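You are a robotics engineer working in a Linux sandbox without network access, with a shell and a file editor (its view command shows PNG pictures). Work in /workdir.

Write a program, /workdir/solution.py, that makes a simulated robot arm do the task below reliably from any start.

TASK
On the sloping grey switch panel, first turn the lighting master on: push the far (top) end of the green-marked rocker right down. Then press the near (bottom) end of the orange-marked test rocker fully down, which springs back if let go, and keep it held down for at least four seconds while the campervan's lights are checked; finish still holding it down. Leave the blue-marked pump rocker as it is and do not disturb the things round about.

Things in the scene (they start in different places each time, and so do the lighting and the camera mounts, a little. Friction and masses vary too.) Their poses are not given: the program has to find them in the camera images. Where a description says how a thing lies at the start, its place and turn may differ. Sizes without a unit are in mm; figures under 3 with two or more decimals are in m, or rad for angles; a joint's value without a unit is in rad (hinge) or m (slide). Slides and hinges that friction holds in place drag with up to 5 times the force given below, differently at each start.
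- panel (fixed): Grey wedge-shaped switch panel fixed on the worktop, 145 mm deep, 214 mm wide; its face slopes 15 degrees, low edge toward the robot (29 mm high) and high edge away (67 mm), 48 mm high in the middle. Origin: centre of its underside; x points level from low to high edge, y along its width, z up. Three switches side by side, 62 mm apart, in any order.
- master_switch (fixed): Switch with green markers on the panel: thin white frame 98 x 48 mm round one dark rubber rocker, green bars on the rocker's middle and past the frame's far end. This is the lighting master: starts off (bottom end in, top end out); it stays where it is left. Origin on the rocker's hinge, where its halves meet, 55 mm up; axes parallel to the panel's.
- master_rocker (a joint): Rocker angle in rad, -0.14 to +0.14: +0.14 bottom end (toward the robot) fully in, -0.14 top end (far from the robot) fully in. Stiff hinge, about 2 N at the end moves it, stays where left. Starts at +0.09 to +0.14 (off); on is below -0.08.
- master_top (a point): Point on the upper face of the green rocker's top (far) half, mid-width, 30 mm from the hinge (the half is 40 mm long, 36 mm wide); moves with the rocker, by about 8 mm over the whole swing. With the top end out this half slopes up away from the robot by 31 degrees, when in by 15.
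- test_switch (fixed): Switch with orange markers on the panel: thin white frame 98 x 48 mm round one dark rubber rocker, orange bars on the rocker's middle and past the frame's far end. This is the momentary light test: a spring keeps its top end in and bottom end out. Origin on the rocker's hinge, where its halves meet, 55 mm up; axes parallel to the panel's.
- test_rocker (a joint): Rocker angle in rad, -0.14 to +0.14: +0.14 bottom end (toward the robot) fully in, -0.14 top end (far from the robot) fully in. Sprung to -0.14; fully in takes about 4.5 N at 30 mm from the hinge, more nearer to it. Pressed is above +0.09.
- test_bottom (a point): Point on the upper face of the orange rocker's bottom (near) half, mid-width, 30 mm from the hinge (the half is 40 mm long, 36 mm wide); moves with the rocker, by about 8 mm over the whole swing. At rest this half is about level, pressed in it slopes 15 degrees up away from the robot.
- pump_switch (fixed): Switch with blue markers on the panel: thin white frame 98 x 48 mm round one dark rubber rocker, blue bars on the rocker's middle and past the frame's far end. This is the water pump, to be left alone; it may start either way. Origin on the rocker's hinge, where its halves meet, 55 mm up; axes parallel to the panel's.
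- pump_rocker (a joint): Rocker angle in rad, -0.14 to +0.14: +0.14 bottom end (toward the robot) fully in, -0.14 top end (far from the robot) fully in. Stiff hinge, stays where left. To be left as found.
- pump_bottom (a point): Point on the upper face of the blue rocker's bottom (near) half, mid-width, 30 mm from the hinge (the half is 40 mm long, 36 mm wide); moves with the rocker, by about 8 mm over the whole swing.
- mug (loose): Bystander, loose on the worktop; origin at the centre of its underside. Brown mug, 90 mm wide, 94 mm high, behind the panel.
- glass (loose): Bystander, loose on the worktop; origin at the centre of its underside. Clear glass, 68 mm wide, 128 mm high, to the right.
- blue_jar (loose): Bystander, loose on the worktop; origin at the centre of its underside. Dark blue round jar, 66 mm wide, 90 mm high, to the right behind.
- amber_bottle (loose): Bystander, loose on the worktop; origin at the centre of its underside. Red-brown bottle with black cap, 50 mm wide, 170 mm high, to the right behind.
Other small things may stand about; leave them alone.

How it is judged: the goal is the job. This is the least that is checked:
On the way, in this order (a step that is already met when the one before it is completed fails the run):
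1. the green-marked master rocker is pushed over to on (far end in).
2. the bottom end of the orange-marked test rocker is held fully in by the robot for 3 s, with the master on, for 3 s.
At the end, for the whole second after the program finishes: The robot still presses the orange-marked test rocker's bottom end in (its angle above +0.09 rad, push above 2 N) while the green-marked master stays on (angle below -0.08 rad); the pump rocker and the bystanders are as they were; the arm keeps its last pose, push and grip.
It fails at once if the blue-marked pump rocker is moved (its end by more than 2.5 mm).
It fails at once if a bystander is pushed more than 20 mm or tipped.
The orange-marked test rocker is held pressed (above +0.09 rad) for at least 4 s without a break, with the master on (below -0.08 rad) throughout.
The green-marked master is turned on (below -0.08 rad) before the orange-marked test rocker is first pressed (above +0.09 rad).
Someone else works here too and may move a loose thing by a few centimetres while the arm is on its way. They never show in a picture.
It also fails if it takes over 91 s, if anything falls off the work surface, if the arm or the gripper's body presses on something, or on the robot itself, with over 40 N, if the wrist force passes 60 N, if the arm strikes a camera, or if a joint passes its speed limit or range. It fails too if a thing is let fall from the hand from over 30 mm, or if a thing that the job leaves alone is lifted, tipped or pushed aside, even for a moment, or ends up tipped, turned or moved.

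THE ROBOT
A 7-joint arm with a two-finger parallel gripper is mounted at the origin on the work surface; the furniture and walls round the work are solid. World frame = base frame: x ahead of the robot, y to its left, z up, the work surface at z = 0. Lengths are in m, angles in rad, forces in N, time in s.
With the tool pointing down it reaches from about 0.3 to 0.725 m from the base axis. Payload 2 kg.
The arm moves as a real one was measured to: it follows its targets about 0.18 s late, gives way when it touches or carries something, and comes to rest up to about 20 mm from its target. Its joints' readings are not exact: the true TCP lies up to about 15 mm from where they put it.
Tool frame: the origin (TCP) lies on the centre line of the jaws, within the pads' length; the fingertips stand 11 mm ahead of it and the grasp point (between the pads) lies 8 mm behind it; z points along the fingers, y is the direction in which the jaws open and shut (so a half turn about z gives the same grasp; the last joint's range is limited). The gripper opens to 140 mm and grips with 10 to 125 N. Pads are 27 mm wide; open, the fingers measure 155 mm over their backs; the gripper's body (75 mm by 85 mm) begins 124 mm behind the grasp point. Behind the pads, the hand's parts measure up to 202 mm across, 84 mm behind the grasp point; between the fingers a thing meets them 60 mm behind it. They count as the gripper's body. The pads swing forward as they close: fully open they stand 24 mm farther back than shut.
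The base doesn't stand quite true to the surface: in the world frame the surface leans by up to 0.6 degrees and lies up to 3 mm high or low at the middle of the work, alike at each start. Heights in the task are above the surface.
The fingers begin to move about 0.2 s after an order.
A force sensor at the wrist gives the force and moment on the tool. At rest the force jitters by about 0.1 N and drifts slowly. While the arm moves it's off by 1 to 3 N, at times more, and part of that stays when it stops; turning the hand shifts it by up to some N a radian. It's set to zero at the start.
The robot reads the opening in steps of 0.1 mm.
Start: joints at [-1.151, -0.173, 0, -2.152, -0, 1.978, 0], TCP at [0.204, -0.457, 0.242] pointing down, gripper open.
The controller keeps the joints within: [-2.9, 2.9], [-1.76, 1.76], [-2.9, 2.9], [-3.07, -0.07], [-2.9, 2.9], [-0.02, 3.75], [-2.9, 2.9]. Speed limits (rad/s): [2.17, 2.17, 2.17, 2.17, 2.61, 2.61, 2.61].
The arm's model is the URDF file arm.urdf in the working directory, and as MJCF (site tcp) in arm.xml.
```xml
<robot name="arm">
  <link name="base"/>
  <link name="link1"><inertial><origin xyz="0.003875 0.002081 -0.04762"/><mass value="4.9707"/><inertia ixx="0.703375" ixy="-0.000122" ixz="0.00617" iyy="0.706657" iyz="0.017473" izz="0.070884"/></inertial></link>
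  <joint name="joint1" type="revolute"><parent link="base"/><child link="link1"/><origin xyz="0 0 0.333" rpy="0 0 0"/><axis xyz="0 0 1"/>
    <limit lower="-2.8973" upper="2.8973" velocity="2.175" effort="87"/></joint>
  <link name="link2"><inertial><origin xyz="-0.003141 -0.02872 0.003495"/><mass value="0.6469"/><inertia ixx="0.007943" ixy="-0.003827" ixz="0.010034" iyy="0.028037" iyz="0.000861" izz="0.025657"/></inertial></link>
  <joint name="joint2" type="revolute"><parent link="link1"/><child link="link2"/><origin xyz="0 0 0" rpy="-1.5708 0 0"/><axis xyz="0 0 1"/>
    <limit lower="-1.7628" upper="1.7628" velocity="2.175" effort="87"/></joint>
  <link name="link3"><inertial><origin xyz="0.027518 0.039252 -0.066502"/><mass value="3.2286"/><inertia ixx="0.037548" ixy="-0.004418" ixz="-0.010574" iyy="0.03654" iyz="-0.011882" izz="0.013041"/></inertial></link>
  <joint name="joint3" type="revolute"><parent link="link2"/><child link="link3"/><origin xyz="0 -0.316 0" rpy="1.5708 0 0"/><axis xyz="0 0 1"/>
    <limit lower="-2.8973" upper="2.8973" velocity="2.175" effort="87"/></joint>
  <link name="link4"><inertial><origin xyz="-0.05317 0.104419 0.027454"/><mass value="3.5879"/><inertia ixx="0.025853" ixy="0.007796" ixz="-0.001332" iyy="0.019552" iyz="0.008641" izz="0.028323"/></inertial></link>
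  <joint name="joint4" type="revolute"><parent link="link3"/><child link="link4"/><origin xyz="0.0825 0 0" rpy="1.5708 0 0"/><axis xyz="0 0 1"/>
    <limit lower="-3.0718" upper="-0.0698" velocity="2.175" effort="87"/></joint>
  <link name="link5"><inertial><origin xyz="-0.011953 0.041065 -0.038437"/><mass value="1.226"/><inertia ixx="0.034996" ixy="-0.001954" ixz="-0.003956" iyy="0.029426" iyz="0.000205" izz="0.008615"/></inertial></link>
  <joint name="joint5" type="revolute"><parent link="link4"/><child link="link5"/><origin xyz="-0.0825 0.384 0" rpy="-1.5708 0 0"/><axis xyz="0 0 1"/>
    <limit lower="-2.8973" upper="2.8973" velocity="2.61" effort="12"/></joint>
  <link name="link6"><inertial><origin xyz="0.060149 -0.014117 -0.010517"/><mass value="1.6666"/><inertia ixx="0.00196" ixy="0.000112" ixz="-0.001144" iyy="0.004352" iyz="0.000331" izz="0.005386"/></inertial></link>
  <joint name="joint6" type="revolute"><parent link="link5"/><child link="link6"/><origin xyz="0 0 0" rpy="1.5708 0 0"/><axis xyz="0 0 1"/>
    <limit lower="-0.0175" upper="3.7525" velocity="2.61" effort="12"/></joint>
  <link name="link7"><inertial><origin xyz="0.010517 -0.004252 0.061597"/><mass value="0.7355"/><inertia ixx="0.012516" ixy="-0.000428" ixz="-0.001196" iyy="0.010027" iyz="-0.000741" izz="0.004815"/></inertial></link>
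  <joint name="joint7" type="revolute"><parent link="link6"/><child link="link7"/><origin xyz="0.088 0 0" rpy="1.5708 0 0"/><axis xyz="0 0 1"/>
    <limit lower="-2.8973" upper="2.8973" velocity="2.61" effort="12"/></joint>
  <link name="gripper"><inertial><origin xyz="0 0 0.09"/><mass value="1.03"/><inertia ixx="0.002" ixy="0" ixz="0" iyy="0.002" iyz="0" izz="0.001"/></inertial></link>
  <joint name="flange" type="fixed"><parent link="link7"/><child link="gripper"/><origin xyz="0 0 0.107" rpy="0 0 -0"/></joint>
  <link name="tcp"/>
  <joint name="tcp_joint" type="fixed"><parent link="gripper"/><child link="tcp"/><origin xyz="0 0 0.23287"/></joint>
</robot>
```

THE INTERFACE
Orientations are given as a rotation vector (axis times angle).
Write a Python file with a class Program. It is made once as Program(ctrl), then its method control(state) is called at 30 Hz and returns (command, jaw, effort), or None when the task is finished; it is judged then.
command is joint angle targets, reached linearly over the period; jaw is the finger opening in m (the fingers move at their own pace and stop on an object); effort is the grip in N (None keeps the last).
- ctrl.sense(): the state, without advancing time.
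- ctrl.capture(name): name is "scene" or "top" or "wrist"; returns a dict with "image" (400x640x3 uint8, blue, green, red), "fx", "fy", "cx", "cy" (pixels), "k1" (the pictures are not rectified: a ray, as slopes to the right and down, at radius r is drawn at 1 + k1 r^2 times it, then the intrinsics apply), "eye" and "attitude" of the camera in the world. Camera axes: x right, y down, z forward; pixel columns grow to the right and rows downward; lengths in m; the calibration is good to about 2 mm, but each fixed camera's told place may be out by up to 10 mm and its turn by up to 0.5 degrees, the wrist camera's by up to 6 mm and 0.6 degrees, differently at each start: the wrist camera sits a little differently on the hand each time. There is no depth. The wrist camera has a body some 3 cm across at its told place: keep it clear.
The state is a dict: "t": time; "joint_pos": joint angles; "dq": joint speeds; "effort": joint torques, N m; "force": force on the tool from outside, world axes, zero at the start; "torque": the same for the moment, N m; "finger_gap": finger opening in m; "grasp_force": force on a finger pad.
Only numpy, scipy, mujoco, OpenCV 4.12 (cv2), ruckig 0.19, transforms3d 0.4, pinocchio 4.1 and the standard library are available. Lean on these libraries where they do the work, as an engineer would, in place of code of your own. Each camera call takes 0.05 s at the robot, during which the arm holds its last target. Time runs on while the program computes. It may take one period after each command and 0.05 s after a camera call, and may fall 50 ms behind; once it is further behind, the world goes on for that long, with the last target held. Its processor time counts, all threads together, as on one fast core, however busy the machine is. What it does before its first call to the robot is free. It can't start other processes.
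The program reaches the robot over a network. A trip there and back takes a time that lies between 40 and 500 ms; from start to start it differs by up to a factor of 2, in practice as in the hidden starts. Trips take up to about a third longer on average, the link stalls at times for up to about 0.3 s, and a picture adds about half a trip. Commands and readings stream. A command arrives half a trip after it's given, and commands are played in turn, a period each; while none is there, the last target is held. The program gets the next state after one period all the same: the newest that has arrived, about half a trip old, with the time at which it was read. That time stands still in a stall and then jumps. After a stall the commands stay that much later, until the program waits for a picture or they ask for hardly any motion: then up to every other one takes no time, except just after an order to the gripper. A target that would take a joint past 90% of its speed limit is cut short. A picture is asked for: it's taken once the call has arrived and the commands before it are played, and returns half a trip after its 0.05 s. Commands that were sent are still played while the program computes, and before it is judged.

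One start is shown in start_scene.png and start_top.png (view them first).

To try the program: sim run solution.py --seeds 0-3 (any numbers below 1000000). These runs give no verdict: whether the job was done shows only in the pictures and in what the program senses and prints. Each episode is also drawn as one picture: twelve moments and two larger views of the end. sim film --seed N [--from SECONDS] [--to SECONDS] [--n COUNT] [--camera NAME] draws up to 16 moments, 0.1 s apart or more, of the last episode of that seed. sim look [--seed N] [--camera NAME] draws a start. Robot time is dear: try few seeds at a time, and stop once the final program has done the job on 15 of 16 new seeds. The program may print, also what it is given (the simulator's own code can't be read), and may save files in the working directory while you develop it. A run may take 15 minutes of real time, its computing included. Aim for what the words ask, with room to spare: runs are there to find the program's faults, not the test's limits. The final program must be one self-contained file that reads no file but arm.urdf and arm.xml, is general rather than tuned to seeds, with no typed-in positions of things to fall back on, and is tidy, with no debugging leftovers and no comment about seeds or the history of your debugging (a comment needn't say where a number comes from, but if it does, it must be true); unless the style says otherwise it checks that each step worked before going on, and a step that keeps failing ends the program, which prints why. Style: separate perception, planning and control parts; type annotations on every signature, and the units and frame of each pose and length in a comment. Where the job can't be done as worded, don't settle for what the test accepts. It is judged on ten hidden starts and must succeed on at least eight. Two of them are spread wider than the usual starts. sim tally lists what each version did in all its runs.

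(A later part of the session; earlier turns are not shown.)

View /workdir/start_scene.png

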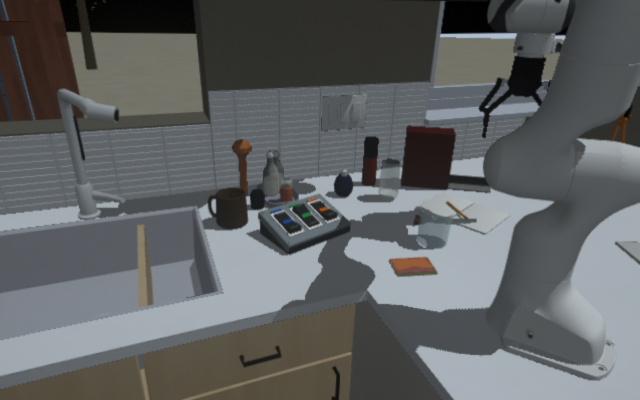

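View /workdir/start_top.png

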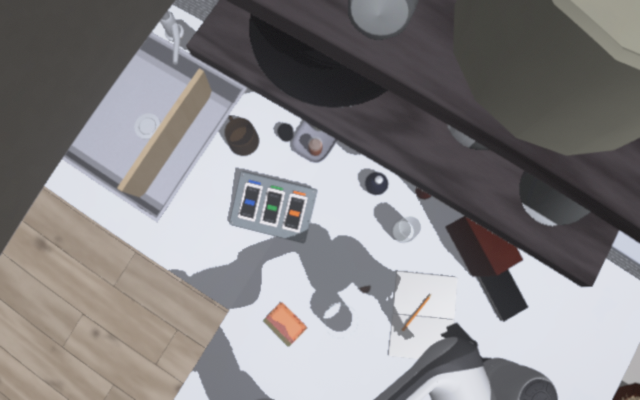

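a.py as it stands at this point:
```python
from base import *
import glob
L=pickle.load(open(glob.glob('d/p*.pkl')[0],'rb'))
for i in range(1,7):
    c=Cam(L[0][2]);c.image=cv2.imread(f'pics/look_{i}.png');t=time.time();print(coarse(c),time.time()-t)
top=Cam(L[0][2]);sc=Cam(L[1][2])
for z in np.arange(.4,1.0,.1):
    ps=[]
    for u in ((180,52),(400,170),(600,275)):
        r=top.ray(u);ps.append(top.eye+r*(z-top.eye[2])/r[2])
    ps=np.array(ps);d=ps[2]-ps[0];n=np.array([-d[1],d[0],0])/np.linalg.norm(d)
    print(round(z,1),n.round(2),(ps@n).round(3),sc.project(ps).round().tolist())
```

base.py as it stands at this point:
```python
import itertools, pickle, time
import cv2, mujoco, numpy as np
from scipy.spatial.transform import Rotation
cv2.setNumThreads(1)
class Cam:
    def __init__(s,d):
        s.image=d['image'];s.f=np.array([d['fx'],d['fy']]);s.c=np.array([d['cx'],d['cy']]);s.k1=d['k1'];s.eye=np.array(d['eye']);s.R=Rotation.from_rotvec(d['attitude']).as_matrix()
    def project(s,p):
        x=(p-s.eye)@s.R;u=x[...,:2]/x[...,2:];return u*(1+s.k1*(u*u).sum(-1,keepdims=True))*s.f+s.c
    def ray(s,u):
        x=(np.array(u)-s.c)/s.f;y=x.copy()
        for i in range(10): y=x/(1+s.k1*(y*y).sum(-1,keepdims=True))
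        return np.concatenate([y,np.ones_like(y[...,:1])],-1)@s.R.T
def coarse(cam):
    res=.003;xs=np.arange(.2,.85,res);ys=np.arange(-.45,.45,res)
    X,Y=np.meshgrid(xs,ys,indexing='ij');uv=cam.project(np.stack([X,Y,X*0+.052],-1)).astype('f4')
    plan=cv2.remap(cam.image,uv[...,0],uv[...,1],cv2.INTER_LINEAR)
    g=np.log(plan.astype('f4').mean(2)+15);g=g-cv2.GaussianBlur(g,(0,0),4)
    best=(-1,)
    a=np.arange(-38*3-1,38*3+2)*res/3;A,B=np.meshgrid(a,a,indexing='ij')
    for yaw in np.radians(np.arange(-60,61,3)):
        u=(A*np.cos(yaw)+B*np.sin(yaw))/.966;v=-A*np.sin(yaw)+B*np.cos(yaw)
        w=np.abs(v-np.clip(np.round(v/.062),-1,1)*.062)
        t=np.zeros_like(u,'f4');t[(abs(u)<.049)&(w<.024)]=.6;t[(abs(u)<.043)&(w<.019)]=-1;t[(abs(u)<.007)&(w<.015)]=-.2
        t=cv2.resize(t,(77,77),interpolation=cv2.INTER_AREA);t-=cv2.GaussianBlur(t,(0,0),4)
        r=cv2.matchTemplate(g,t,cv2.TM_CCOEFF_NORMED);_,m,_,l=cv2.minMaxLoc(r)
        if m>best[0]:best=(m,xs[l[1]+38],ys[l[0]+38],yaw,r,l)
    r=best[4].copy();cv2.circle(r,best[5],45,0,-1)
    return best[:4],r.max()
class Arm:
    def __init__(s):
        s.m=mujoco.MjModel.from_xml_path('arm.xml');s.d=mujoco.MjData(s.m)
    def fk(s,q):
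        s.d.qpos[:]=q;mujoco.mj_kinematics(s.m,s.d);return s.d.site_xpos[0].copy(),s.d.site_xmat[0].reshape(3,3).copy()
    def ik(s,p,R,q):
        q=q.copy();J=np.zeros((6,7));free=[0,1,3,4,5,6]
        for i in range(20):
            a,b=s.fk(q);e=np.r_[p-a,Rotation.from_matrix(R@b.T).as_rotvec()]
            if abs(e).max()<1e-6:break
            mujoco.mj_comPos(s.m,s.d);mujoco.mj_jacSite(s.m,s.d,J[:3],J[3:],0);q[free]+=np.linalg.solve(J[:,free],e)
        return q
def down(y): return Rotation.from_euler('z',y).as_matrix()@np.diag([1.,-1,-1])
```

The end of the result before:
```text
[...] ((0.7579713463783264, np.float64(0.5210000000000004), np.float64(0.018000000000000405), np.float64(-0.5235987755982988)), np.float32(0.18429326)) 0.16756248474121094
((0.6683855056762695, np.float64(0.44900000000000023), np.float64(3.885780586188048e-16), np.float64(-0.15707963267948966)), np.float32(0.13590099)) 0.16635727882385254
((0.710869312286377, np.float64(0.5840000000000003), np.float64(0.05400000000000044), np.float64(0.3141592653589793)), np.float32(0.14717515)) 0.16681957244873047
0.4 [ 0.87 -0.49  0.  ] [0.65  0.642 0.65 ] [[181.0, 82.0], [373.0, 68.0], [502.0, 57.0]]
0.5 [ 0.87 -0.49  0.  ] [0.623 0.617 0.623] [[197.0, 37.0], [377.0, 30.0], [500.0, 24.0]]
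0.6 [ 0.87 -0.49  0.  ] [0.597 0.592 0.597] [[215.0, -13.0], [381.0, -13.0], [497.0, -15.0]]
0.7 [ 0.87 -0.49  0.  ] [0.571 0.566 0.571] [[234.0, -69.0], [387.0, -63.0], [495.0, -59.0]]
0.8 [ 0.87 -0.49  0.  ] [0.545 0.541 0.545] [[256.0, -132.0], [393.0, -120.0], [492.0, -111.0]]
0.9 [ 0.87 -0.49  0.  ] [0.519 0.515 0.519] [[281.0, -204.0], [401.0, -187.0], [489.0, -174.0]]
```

```bash
cd /workdir; sim run probe.py --seeds 6; python3 - <<'E'
import pickle,glob,cv2,numpy as np
L,_=pickle.load(open(sorted(glob.glob('d/q*.pkl'))[-1],'rb'))
im=[l[2]['image'] for l in L[2:10]]
cv2.imwrite('m.png',np.vstack([np.hstack(im[i:i+2]) for i in range(0,8,2)]))
E
```

View /workdir/m.png

```text
seed 6: ran (28.77 s, 0.16 s of it while the program computed)
  peaks (forces smoothed over 0.04 s; joint_speed as a share of its limit): {'wrist_N': 1.07, 'joint_speed': 0.4}
  printed:
    0.7563393712043762 0.5900000000000003 0.04800000000000043 0.3665191429188092
    1.9833 [ 0.2  -0.36  0.25] [  8.2 -65.5  -8.3] [-0.09 -0.41 -0.45]
    4.4833 [0.41  0.038 0.24 ] [  0.7 -38.4  -0.1] [-0.12  0.62 -0.36]
    7.175 [0.618 0.059 0.2  ] [-4.1 -0.8 -4.3] [-0.68 -0.13  0.04]
    10.325 [0.646 0.07  0.14 ] [-8.  -1.6 -2.3] [-0.69 -0.24  0.02]
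    13.4333 [0.621 0.135 0.14 ] [ 1.5 -0.3 -5.5] [-0.5  -0.41 -0.15]
    16.5667 [0.671 0.004 0.14 ] [-0.6  0.7 -3.5] [-0.45 -0.14  0.02]
    19.7 [ 0.574 -0.022  0.125] [ 0.9  3.  -4.9] [-0.43  0.12  0.26]
    22.8333 [0.531 0.09  0.125] [ 0.8 -1.7 -4.9] [-0.75  0.46 -0.2 ]
    25.9583 [0.604 0.053 0.125] [-0.6  2.4 -3.5] [-0.52  0.33  0.38]
seed 6 drawn, picture: /workdir/pics/film_2_6.png
1 run
```

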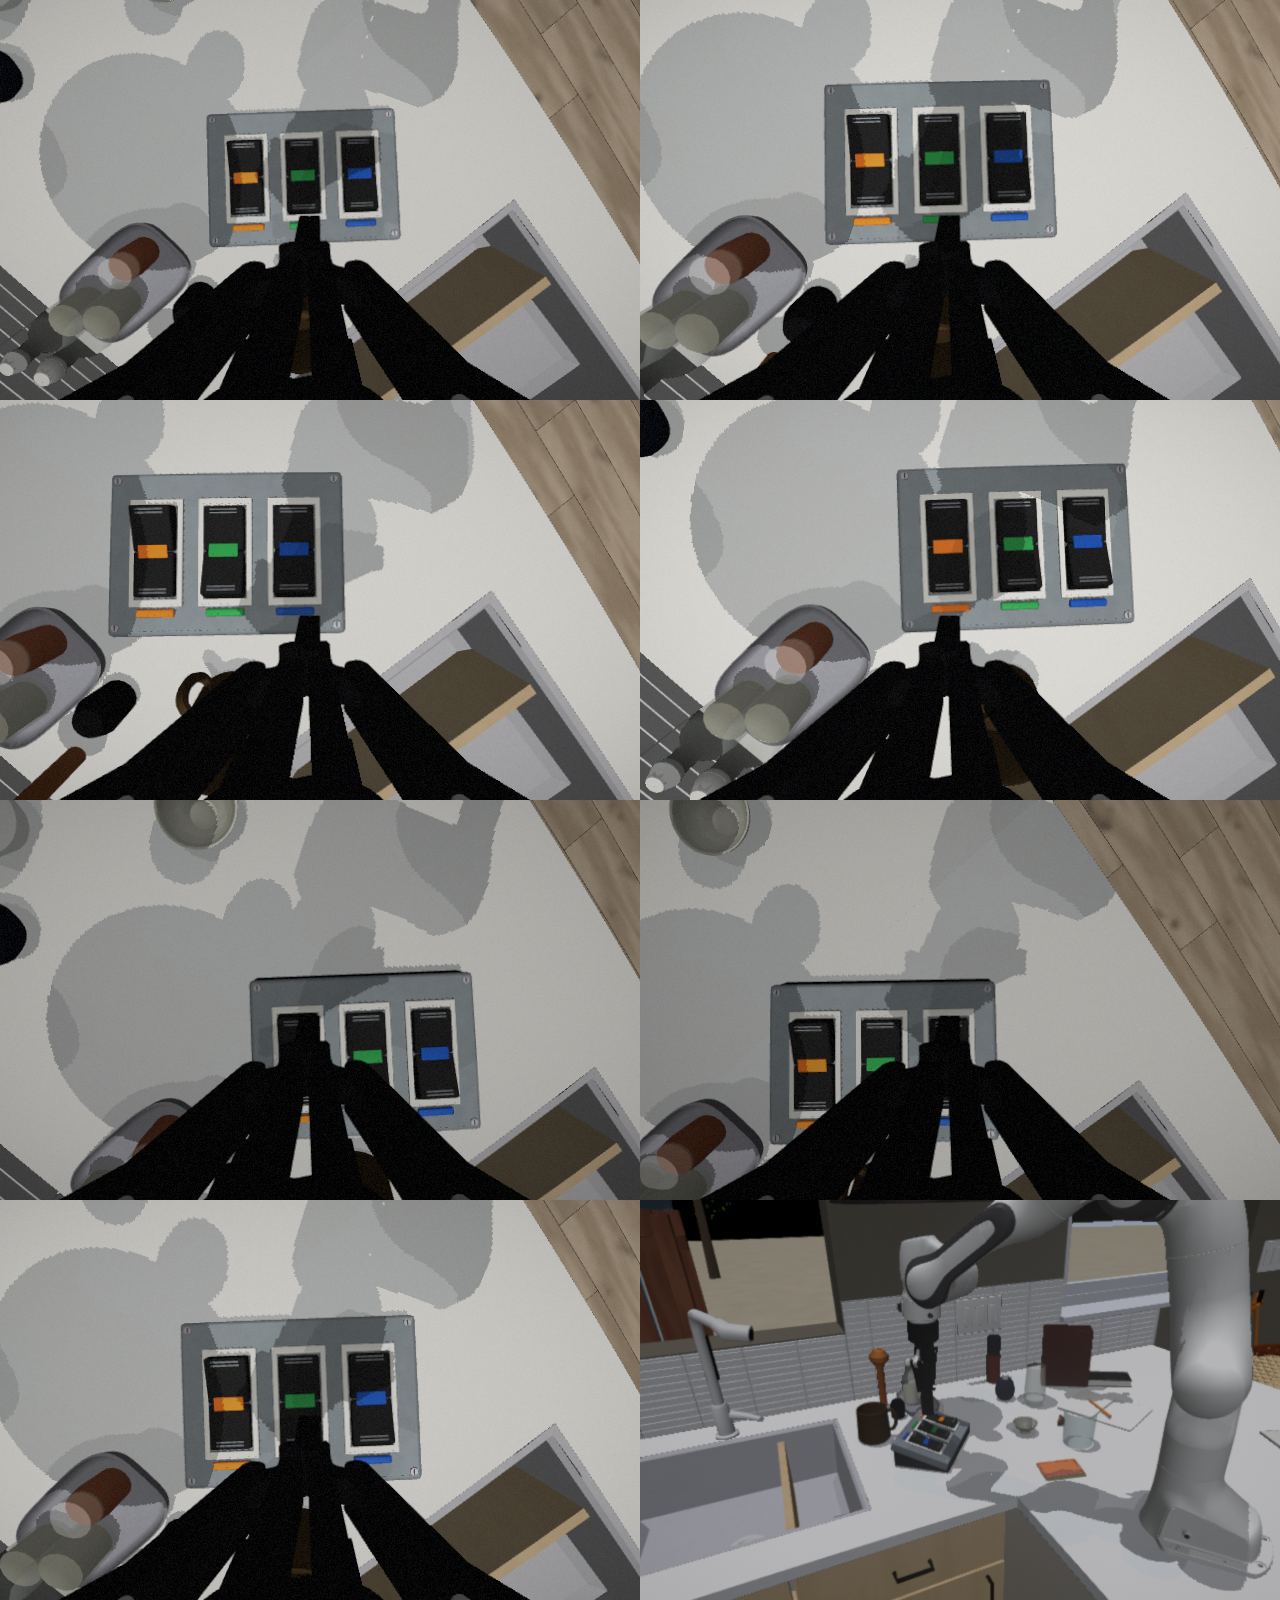

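```bash
cd /workdir; python3 - <<'E'
import pickle,glob,cv2,numpy as np
L,_=pickle.load(open(sorted(glob.glob('d/q*.pkl'))[-1],'rb'))
a=L[4][2]['image'][60:260,100:360];b=L[5][2]['image'][55:255,245:505]
cv2.imwrite('m.png',cv2.resize(np.vstack([a,b]),None,fx=5,fy=5,interpolation=cv2.INTER_CUBIC))
E
```

View /workdir/m.png

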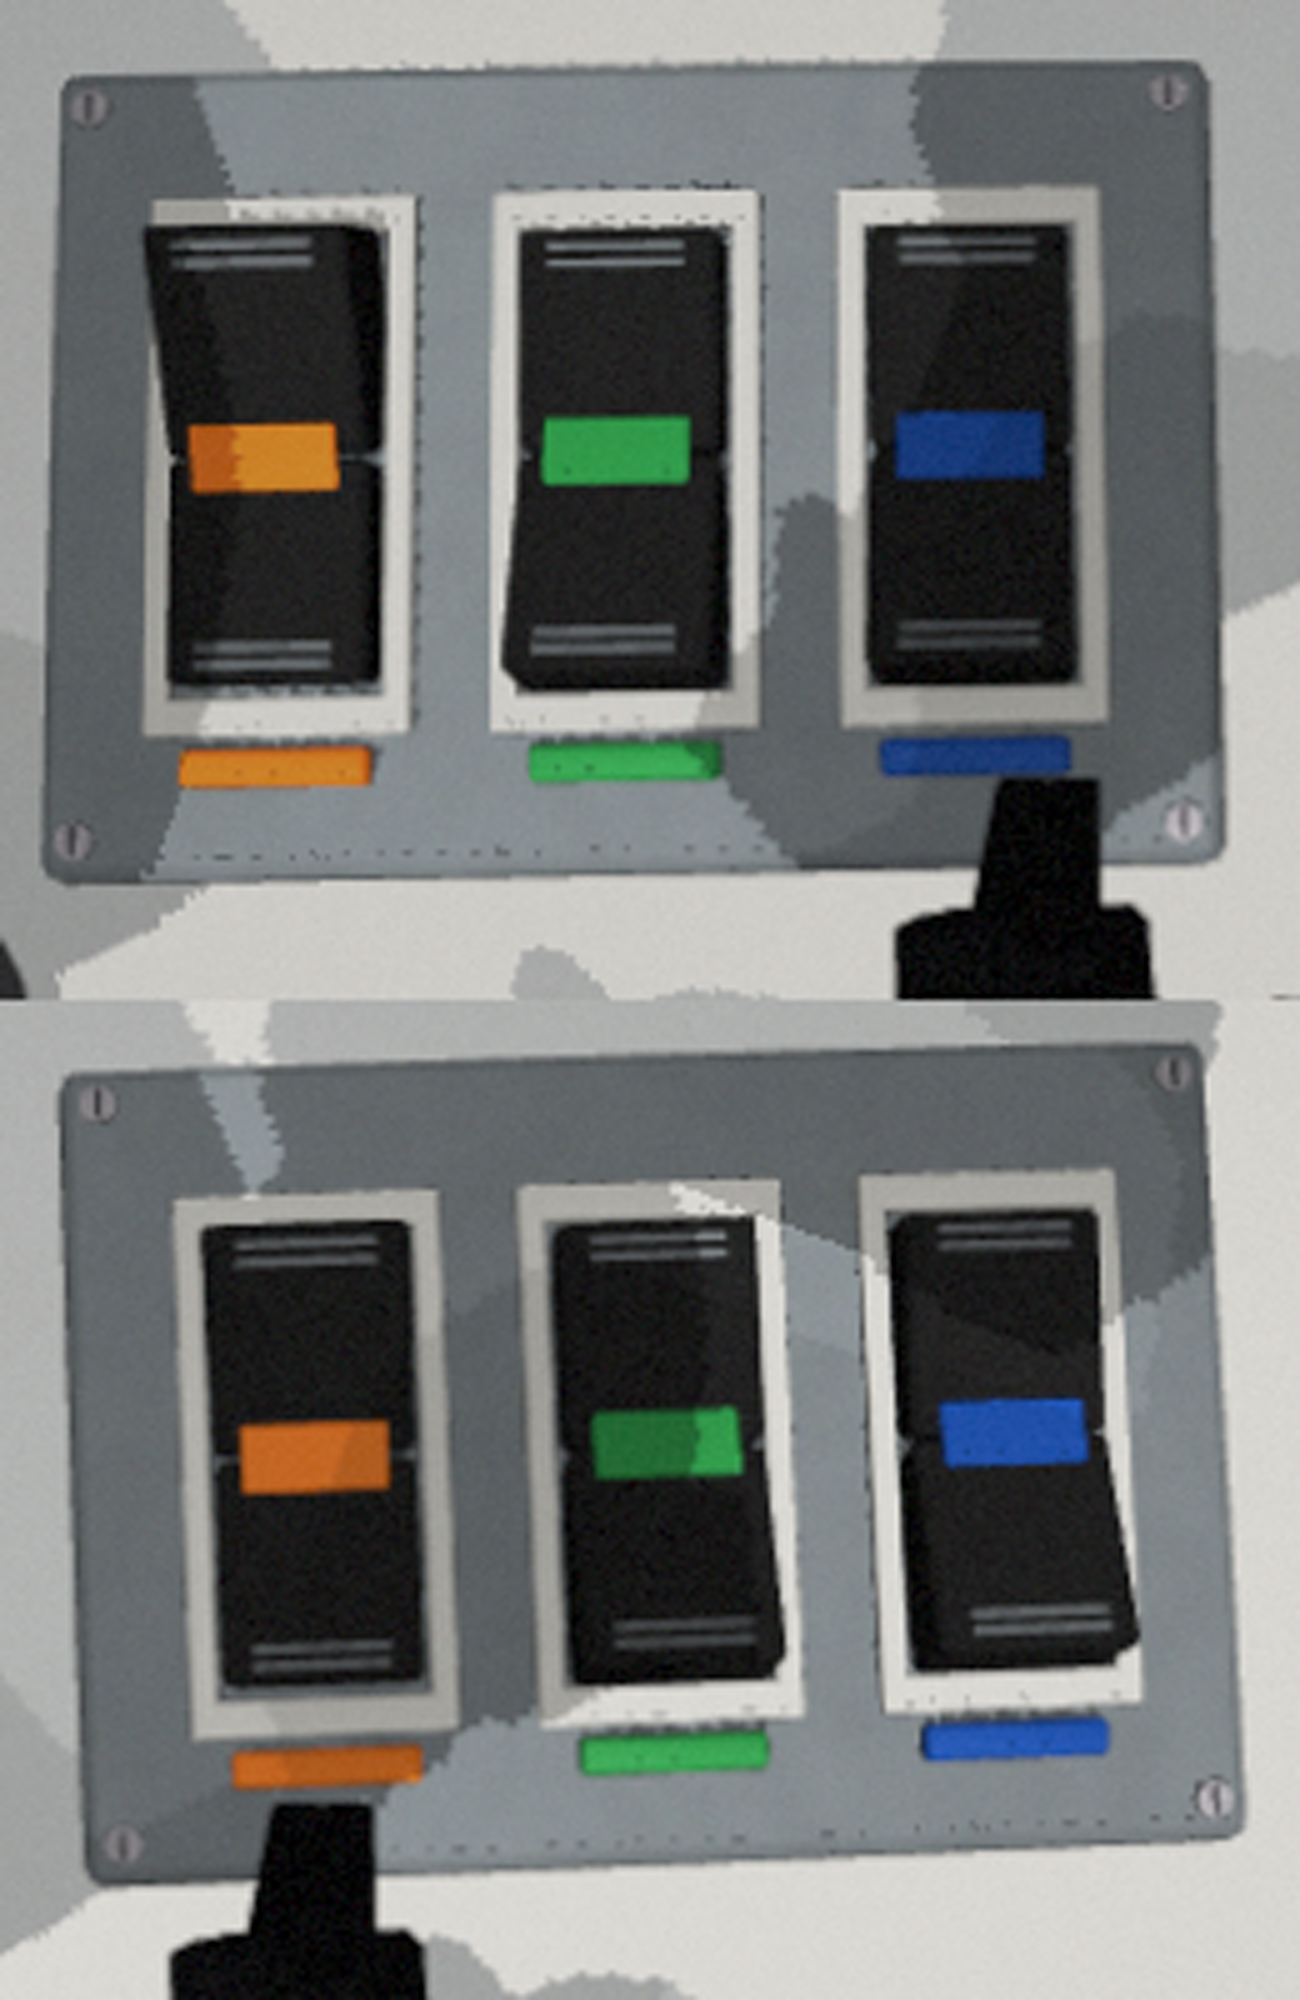

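```bash
cd /workdir; cat > a.py <<'E'
from base import *
import glob
from scipy.optimize import least_squares
from scipy.ndimage import map_coordinates
np.set_printoptions(precision=4,suppress=True,linewidth=150)
L,tr=pickle.load(open(sorted(glob.glob('d/q*.pkl'))[-1],'rb'))
cams=[Cam(l[2]) for l in L[2:9]]
mx=np.max([c.image.mean(2) for c in cams],0);mask=cv2.dilate((mx<55).astype('u1'),np.ones((7,7)))
def W(x,p): return p@Rotation.from_euler('ZY',[x[3],-np.radians(15)]).as_matrix().T+x[:3]
P=[];N=[]
for k in(-1,0,1):
  for s in(-1,1):
    for a in np.linspace(-.044,.044,14):P.append([a,k*.062+s*.024,0]);N.append([0,s,0])
    for a in np.linspace(-.019,.019,8):P.append([s*.049,k*.062+a,0]);N.append([s,0,0])
P=np.array(P);N=np.array(N,float)
def samp(g,uv):return map_coordinates(g,[uv[...,1],uv[...,0]],order=1,mode='nearest')
def fit(c,x):
    g=cv2.GaussianBlur(c.image.mean(2),(0,0),.7)
    for rng in(.007,.003,.002):
        o=np.arange(-rng,rng+1e-6,.00025);uv=c.project(W(x,P[:,None]+N[:,None]*o[:,None]));pr=samp(g,uv)
        d=pr[:,:-4]-pr[:,4:];i=d.argmax(1);r=np.arange(len(P));ok=(samp(mask,uv).max(1)==0)&(d[r,i]>.08*pr[r,i])&(i>0)&(i<d.shape[1]-1)
        e=uv[r,i+2][ok];n=(uv[:,-1]-uv[:,0])[ok];n/=np.linalg.norm(n,axis=1)[:,None]
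        res=least_squares(lambda x:((c.project(W(x,P[ok]))-e)*n).sum(1),x,loss='cauchy',f_scale=.5,x_scale=[.001,.001,.001,.01]);x=res.x
    print(x,ok.sum(),(abs(res.fun)<.7).sum(),np.median(abs(res.fun)).round(2),[res.fun[abs(N[ok,a])>0].mean().round(2) for a in (0,1)]);return x
(m,x,y,yaw),_=coarse(cams[0]);print(m,x,y,yaw);x=np.array([x,y,.05,yaw]);X=[]
for c in cams:x=fit(c,x);X.append(x)
# rib patches
def patch(c,x,k,side,th,h,U,V):
    a=np.radians(8)+side*th
    p=np.stack([side*U*np.cos(a),k*.062+V,h+U*np.sin(a)],-1)
    return samp(c.image.mean(2),c.project(W(x,p)))
U,V=np.meshgrid(np.arange(.026,.0401,.0004),np.arange(-.016,.0161,.0005),indexing='ij')
from scipy.special import erf
def box(t,w,s):return erf((t+w)/s)-erf((t-w)/s)
def T(u1,u2,w):return (box(U-u1,.0005,.0008)+box(U-u2,.0005,.0008))*box(V,w,.001)
def score(z):
    s=[]
    for c,x in zip(cams[:4],X):
        for k,th in((-1,-.14),(0,z[4]),(1,z[5])):
            for side in(-1,1):
                s.append(np.corrcoef(patch(c,x,k,side,th,z[0],U,V).ravel(),T(*z[1:4]).ravel())[0,1])
    return np.array(s)
from scipy.optimize import minimize
best=None
for u in(.032,.034,.036):
    sc=np.array([.001]*4+[.03]*2)
    r=minimize(lambda z:-score(z*sc).mean(),np.array([.005,u,u+.003,.012,.12,.12])/sc,method='Powell',options=dict(xtol=.05,ftol=1e-3),bounds=[(0,10),(28,40),(28,40),(9,15),(2,5),(2,5)]);print(r.x*sc,r.fun)
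    if best is None or r.fun<best.fun:best=r
z=best.x*sc;print(score(z).reshape(4,6))
rows=[np.hstack([patch(c,x,k,side,th,z[0],U,V) for k,th in((-1,-.14),(0,z[4]),(1,z[5])) for side in(-1,1)]) for c,x in zip(cams[:4],X)]
cv2.imwrite('m.png',cv2.resize(np.vstack(rows)*2,None,fx=3,fy=3))
print(mx[212:224,296:322].astype(int))
E
python3 a.py
```

View /workdir/m.png

```text
0.9342242479324341 0.3260000000000001 -0.3299999999999999 0.6283185307179586
[ 0.2989 -0.3319  0.0672  0.5511] 0 0 nan [np.float64(nan), np.float64(nan)]
[ 0.2989 -0.3319  0.0672  0.5511] 0 0 nan [np.float64(nan), np.float64(nan)]
[ 0.2989 -0.3319  0.0672  0.5511] 0 0 nan [np.float64(nan), np.float64(nan)]
[ 0.3797 -0.2222  0.2031  0.7428] 6 5 0.29 [np.float64(nan), np.float64(-0.24)]
[ 0.3677 -0.2413  0.1964  0.7093] 22 11 0.67 [np.float64(nan), np.float64(0.17)]
[ 0.2296 -0.0352  0.2509 -2.4908] 4 3 0.01 [np.float64(-9.21), np.float64(0.0)]
[ 0.229  -0.0351  0.252  -2.3705] 2 1 0.59 [np.float64(-0.21), np.float64(0.98)]
[0.0032 0.0316 0.0332 0.0108 0.1283 0.1112] -0.015573943711357072
[0.0062 0.0351 0.0352 0.0124 0.128  0.0981] -0.002983878218877481
[0.0062 0.032  0.032  0.015  0.0876 0.0823] -0.00706532772191384
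[[ 0.0465 -0.0318 -0.0927 -0.218   0.1181  0.0452]
 [ 0.0115  0.0301 -0.1013 -0.0278 -0.0752  0.0381]
 [ 0.0543  0.0055 -0.0209  0.0036 -0.0302 -0.0468]
 [ 0.3137 -0.1141  0.0803  0.1871  0.1493  0.0491]]
[[140 136 134 132 130 131 130 128 125 125 124 125 125 127 126 127 124 125 125 125 127 123 125 125 128 130]
 [126 128 123 125 124 124 122 122 125 125 127 125 125 126 126 126 126 126 125 125 125 126 128 125 145 156]
 [127 143 142 141 145 146 147 150 150 148 151 151 154 151 152 155 156 155 155 161 166 164 166 176 183 184]
 [178 189 190 168 140 132 135 135 131 133 136 134 142 152 146 135 136 135 133 134 135 136 137 154 183 196]
 [194 196 182 132  47   8   7  11  12  11  15  10  49  67  50  12  12  11  10  11   9  15  23  92 165 197]
 [193 194 163  90  11  12  11  14  14   9  14  14   6  11  12  14  14  11  15  10  15  12  14  72 156 182]
 [194 194 149  51  10  15  13  10  12  13  11   8  14  14  14  16   8  11  12  17  18  11  11  72 156 183]
 [193 194 144  26  12  10   4  13   9  14  11  12   9  12  15  14  12   9  10   9  14   8  10  64 143 172]
 [159 151 107  13  12  10  18  11  13  15  11  14  13  19  17  13  10  17  14  12  15  14  11  63 142 173]
 [101  89  51   8  16  12  13  13  11  12  11  11  11  19  10   6  12  13  16  10  13  16   9  63 142 176]
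 [ 96  80  41  10  10  10  14  13  17   9   9   5  16  12  10  15  14  12  12  15  10  11  12  61 139 173]
 [ 97  73  30  10  13   9   6  17  12  11  10   9  14  11   9  10  12  12  12  15   8  11  13  67 139 175]]
numpy/_core/fromnumeric.py:3860: RuntimeWarning: Mean of empty slice.
  return _methods._mean(a, axis=axis, dtype=dtype,
numpy/_core/_methods.py:144: RuntimeWarning: invalid value encountered in scalar divide
  ret = ret.dtype.type(ret / rcount)
/workdir/a.py:24: RuntimeWarning: Mean of empty slice.
  print(x,ok.sum(),(abs(res.fun)<.7).sum(),np.median(abs(res.fun)).round(2),[res.fun[abs(N[ok,a])>0].mean().round(2) for a in (0,1)]);return x
[ WARN:0@60.667] global loadsave.cpp:1063 imwrite_ Unsupported depth image for selected encoder is fallbacked to CV_8U.
```

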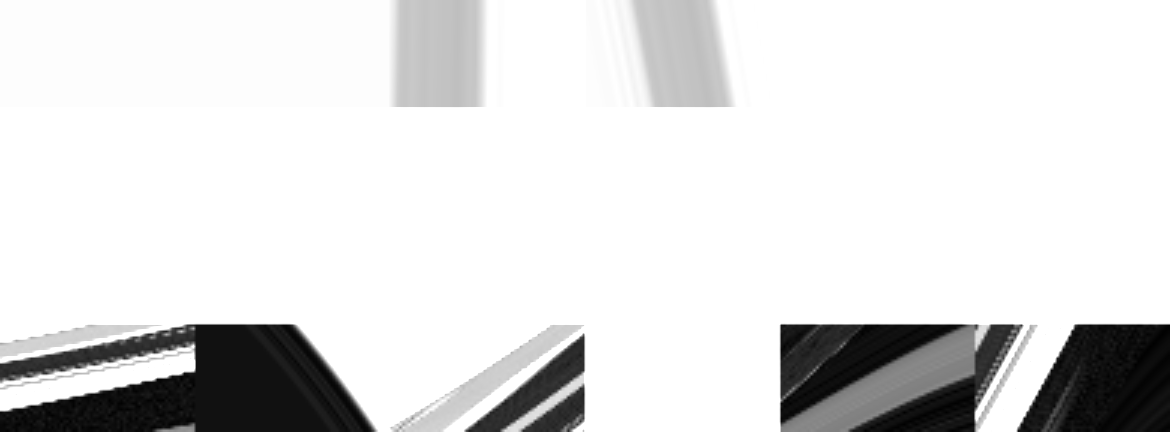

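```bash
cd /workdir; sed -i 's/r=cv2.matchTemplate(g,t,cv2.TM_CCOEFF_NORMED)/r=cv2.matchTemplate(g,t,cv2.TM_CCORR)\/np.linalg.norm(t)\/np.sqrt(cv2.matchTemplate(g*g,t*0+1,cv2.TM_CCORR)+t.size*.05**2)/' base.py; sed -i 's/c.image.mean(2),c.project/c.g,c.project/; s/^mx=/for c in cams:c.g=c.image.mean(2)\nmx=/' a.py; python3 a.py | head -20
```

View /workdir/m.png

```text
0.5063006281852722 0.6020000000000003 0.042000000000000426 0.3665191429188092
[0.6001 0.0429 0.0614 0.3895] 125 112 0.24 [np.float64(0.04), np.float64(0.2)]
[0.5996 0.0435 0.0608 0.3893] 127 100 0.33 [np.float64(0.22), np.float64(0.21)]
[0.6014 0.0453 0.0638 0.3838] 126 100 0.39 [np.float64(0.53), np.float64(0.16)]
[0.5975 0.0423 0.0583 0.39  ] 130 107 0.29 [np.float64(-0.02), np.float64(0.37)]
[0.597  0.0452 0.0589 0.3953] 84 74 0.27 [np.float64(-0.05), np.float64(0.33)]
[0.5989 0.048  0.0659 0.3947] 74 66 0.27 [np.float64(-0.04), np.float64(0.33)]
[0.599  0.0449 0.0619 0.3919] 115 89 0.3 [np.float64(0.11), np.float64(0.35)]
[0.0026 0.0334 0.0354 0.0118 0.1191 0.1242] -0.5746748563803392
[0.006  0.0338 0.0367 0.0119 0.15   0.1492] -0.7457859855412398
[0.006  0.0338 0.0366 0.0119 0.1493 0.1493] -0.745645915084924
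[[0.8849 0.6884 0.7992 0.7472 0.7922 0.7644]
 [0.9073 0.7672 0.753  0.8414 0.7656 0.7433]
 [0.7576 0.63   0.7589 0.3595 0.6599 0.3379]
 [0.8773 0.876  0.7088 0.9192 0.7378 0.8218]]
[[140 136 134 132 130 131 130 128 125 125 124 125 125 127 126 127 124 125 125 125 127 123 125 125 128 130]
 [126 128 123 125 124 124 122 122 125 125 127 125 125 126 126 126 126 126 125 125 125 126 128 125 145 156]
 [127 143 142 141 145 146 147 150 150 148 151 151 154 151 152 155 156 155 155 161 166 164 166 176 183 184]
 [178 189 190 168 140 132 135 135 131 133 136 134 142 152 146 135 136 135 133 134 135 136 137 154 183 196]
 [194 196 182 132  47   8   7  11  12  11  15  10  49  67  50  12  12  11  10  11   9  15  23  92 165 197]
[ WARN:0@13.409] global loadsave.cpp:1063 imwrite_ Unsupported depth image for selected encoder is fallbacked to CV_8U.
```

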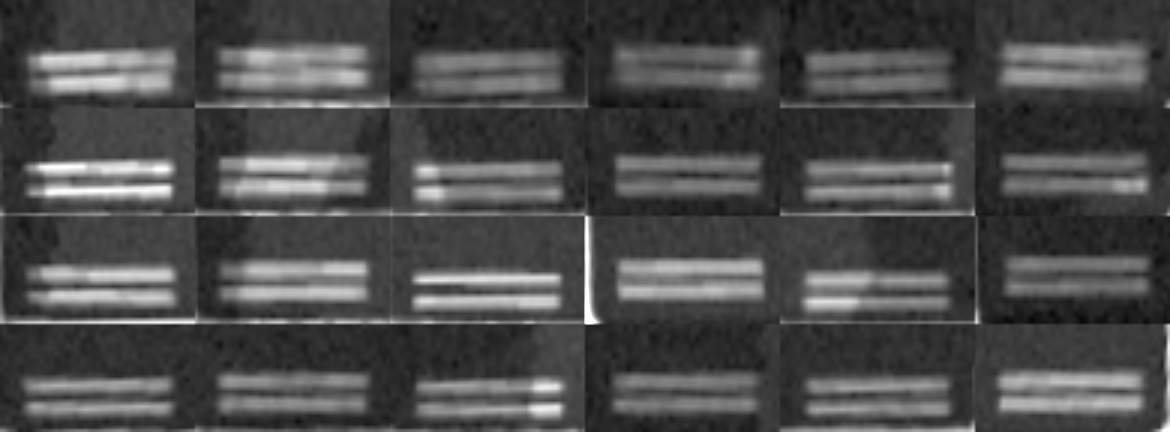

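```bash
cd /workdir; cat > b.py <<'E'
from base import *
import glob
np.set_printoptions(precision=4,suppress=True,linewidth=150)
L,tr=pickle.load(open(sorted(glob.glob('d/q*.pkl'))[-1],'rb'))
A=Arm()
for n,st,d in L[1:9]:
    c=Cam(d);p,R=A.fk(st['joint_pos']);print(R.T@(c.eye-p),Rotation.from_matrix(R.T@c.R).as_rotvec(),c.project(p+R@[-.0135,0,.011]))
for i in range(185,360,5):
    st,q=tr[i];print(round(st['t'],2),A.fk(q)[0],A.fk(st['joint_pos'])[0],((st['joint_pos']-q)*1000).round(1),st['force'].round(1))
E
python3 b.py
```

```text
[-0.0818 -0.01   -0.2119] [-0.1943  0.1936 -1.561 ] [306.603  211.9778]
[-0.0818 -0.01   -0.2119] [-0.1944  0.1936 -1.561 ] [306.5907 211.9675]
[-0.0818 -0.01   -0.2119] [-0.1943  0.1936 -1.561 ] [306.5966 211.9762]
[-0.0818 -0.01   -0.2119] [-0.1944  0.1936 -1.561 ] [306.5999 211.9728]
[-0.0818 -0.01   -0.2119] [-0.1944  0.1936 -1.561 ] [306.6047 211.9671]
[-0.0818 -0.01   -0.2119] [-0.1944  0.1936 -1.561 ] [306.6005 211.9661]
[-0.0819 -0.01   -0.2119] [-0.1944  0.1936 -1.561 ] [306.6038 211.9737]
[-0.0818 -0.01   -0.2119] [-0.1944  0.1936 -1.561 ] [306.5977 211.9644]
6.95 [0.618  0.0588 0.2   ] [0.6139 0.0579 0.1957] [ -7.4  -3.5   6.5 -14.5   0.    4.5  12.4] [-0.6  0.  -0.1]
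7.11 [0.618  0.0588 0.2   ] [0.6139 0.0579 0.1957] [ -7.4  -3.5   6.5 -14.5   0.    4.5  12.4] [-0.7  0.1 -0.1]
7.72 [0.6182 0.0588 0.1996] [0.6139 0.0579 0.1957] [ -7.4  -4.4   6.5 -14.8   0.    3.9  12.3] [-0.4 -0.1  0.1]
7.89 [0.6198 0.0594 0.1966] [0.6139 0.0579 0.1957] [ -8.1 -11.5   6.5 -17.    0.   -1.1  11.7] [-0.7  0.1  0.1]
8.05 [0.6235 0.0607 0.1896] [0.6139 0.0579 0.1957] [ -9.6 -28.2   6.5 -22.1   0.  -12.6  10.2] [-0.5  0.   0.1]
8.21 [0.6288 0.0626 0.1791] [0.6139 0.058  0.1957] [-11.7 -53.    6.5 -29.7   0.  -29.9   8. ] [-0.7 -0.   0.2]
8.36 [0.6346 0.0648 0.1668] [0.6136 0.0582 0.1946] [-13.8 -79.8   6.5 -38.4   0.  -49.7   5.4] [-0.8 -0.2  0.5]
8.56 [0.6398 0.0669 0.155 ] [0.6148 0.0594 0.1877] [-14.6 -93.4   6.5 -45.1   0.  -61.    3. ] [-0.6  0.2  1. ]
8.71 [0.6436 0.0685 0.1461] [0.619  0.061  0.1782] [-14.5 -92.8   6.5 -47.    0.  -58.9   1.2] [-0.6 -0.3  1.5]
8.89 [0.6455 0.0693 0.1412] [0.6251 0.0633 0.1638] [-12.7 -71.3   6.5 -41.7   0.  -43.6   0.3] [-1.2 -0.1  0.2]
9.06 [0.646  0.0695 0.14  ] [0.6303 0.0653 0.1514] [-10.7 -45.4   6.5 -33.5   0.  -27.    0. ] [-0.1 -0.3  0.2]
9.22 [0.646  0.0695 0.14  ] [0.634  0.0668 0.1427] [ -9.  -24.4   6.5 -25.7   0.  -14.8   0. ] [-0.3 -0.9 -0.3]
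9.39 [0.646  0.0695 0.14  ] [0.6364 0.0676 0.1377] [ -8.1 -11.4   6.5 -19.6   0.   -8.6   0. ] [-0.2 -0.7 -0.5]
9.55 [0.646  0.0695 0.14  ] [0.6372 0.0678 0.137 ] [ -8.   -8.4   6.5 -16.8   0.   -8.1   0. ] [-0.5 -0.3  0.2]
9.72 [0.646  0.0695 0.14  ] [0.6379 0.0679 0.1376] [ -8.   -8.3   6.5 -15.5   0.   -8.    0. ] [-0.5 -0.3 -0.1]
9.89 [0.646  0.0695 0.14  ] [0.638  0.0679 0.1377] [ -8.   -8.4   6.5 -15.2   0.   -8.    0. ] [-0.7 -0.2  0. ]
10.04 [0.646  0.0695 0.14  ] [0.638  0.0679 0.1377] [ -8.   -8.3   6.5 -15.2   0.   -8.    0. ] [-0.6 -0.  -0. ]
10.22 [0.646  0.0695 0.14  ] [0.638  0.0679 0.1377] [ -8.   -8.3   6.5 -15.2   0.   -8.    0. ] [-0.7 -0.3  0.1]
10.82 [0.646  0.0697 0.14  ] [0.638  0.0679 0.1377] [ -8.3  -8.2   6.5 -15.    0.   -8.1  -0.3] [-0.6 -0.1  0.3]
10.97 [0.6451 0.0723 0.14  ] [0.638  0.0679 0.1377] [-12.5  -6.5   6.5 -12.5   0.   -8.9  -4.5] [-0.7 -0.2  0.1]
11.15 [0.6427 0.0795 0.14  ] [0.638  0.0679 0.1377] [-23.9  -1.9   6.5  -5.6   0.  -11.2 -15.8] [-0.7 -0.2  0. ]
11.32 [0.6388 0.0907 0.14  ] [0.638  0.0682 0.1377] [-41.3   5.4   6.5   5.2   0.  -14.7 -33.8] [-0.7 -0.3  0.1]
11.48 [0.6339 0.1041 0.1401] [0.6376 0.0711 0.1377] [-58.4  14.2   6.5  18.3  -0.  -19.  -55.5] [-0.5 -0.5  0.4]
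11.65 [0.6287 0.117  0.14  ] [0.6368 0.0784 0.1377] [-68.2  22.8   6.5  31.1   0.  -23.3 -71.1] [-0.5 -1.   0.3]
11.8 [0.6244 0.1271 0.14  ] [0.6354 0.0893 0.1377] [-68.1  29.6   6.5  41.3   0.  -26.6 -72.5] [-0.5 -0.5  0.5]
11.97 [0.6218 0.133  0.14  ] [0.6328 0.1041 0.1374] [-54.5  33.6   6.5  46.5   0.  -28.5 -60. ] [-1.  -0.7  0.3]
12.12 [0.621  0.1348 0.14  ] [0.6297 0.1157 0.1361] [-38.9  34.8   6.5  45.3   0.  -28.  -44.9] [-1.  -0.3  0.3]
12.22 [0.6209 0.1349 0.14  ] [0.6275 0.1233 0.1349] [-26.6  34.8   6.5  42.3   0.  -26.  -32.8] [-0.6  0.1  0.4]
12.48 [0.6209 0.1349 0.14  ] [0.6235 0.1338 0.134 ] [ -9.3  30.9   6.5  34.3   0.  -22.7 -15.6] [-0.7  0.2  0.3]
12.63 [0.6209 0.1349 0.14  ] [0.6227 0.1346 0.1344] [ -7.7  28.6   6.5  31.8   0.  -22.4 -13.6] [-0.2 -0.7  0.3]
12.82 [0.6209 0.1349 0.14  ] [0.6225 0.1346 0.1346] [ -7.7  27.5   6.5  30.7   0.  -22.1 -13.4] [-0.4 -0.5 -0. ]
12.97 [0.6209 0.1349 0.14  ] [0.6224 0.1346 0.1346] [ -7.7  27.5   6.5  30.4   0.  -22.  -13.3] [-0.4 -0.2 -0.1]
13.14 [0.6209 0.1349 0.14  ] [0.6224 0.1346 0.1345] [ -7.7  27.5   6.5  30.3   0.  -21.9 -13.3] [-0.4 -0.2 -0.3]
13.32 [0.6209 0.1349 0.14  ] [0.6224 0.1346 0.1345] [ -7.7  27.5   6.5  30.3   0.  -21.9 -13.3] [-0.4 -0.4 -0.3]
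13.9 [0.621  0.1348 0.14  ] [0.6224 0.1346 0.1345] [ -7.6  27.4   6.5  30.2   0.  -21.8 -13.1] [-0.4 -0.5  0. ]
```

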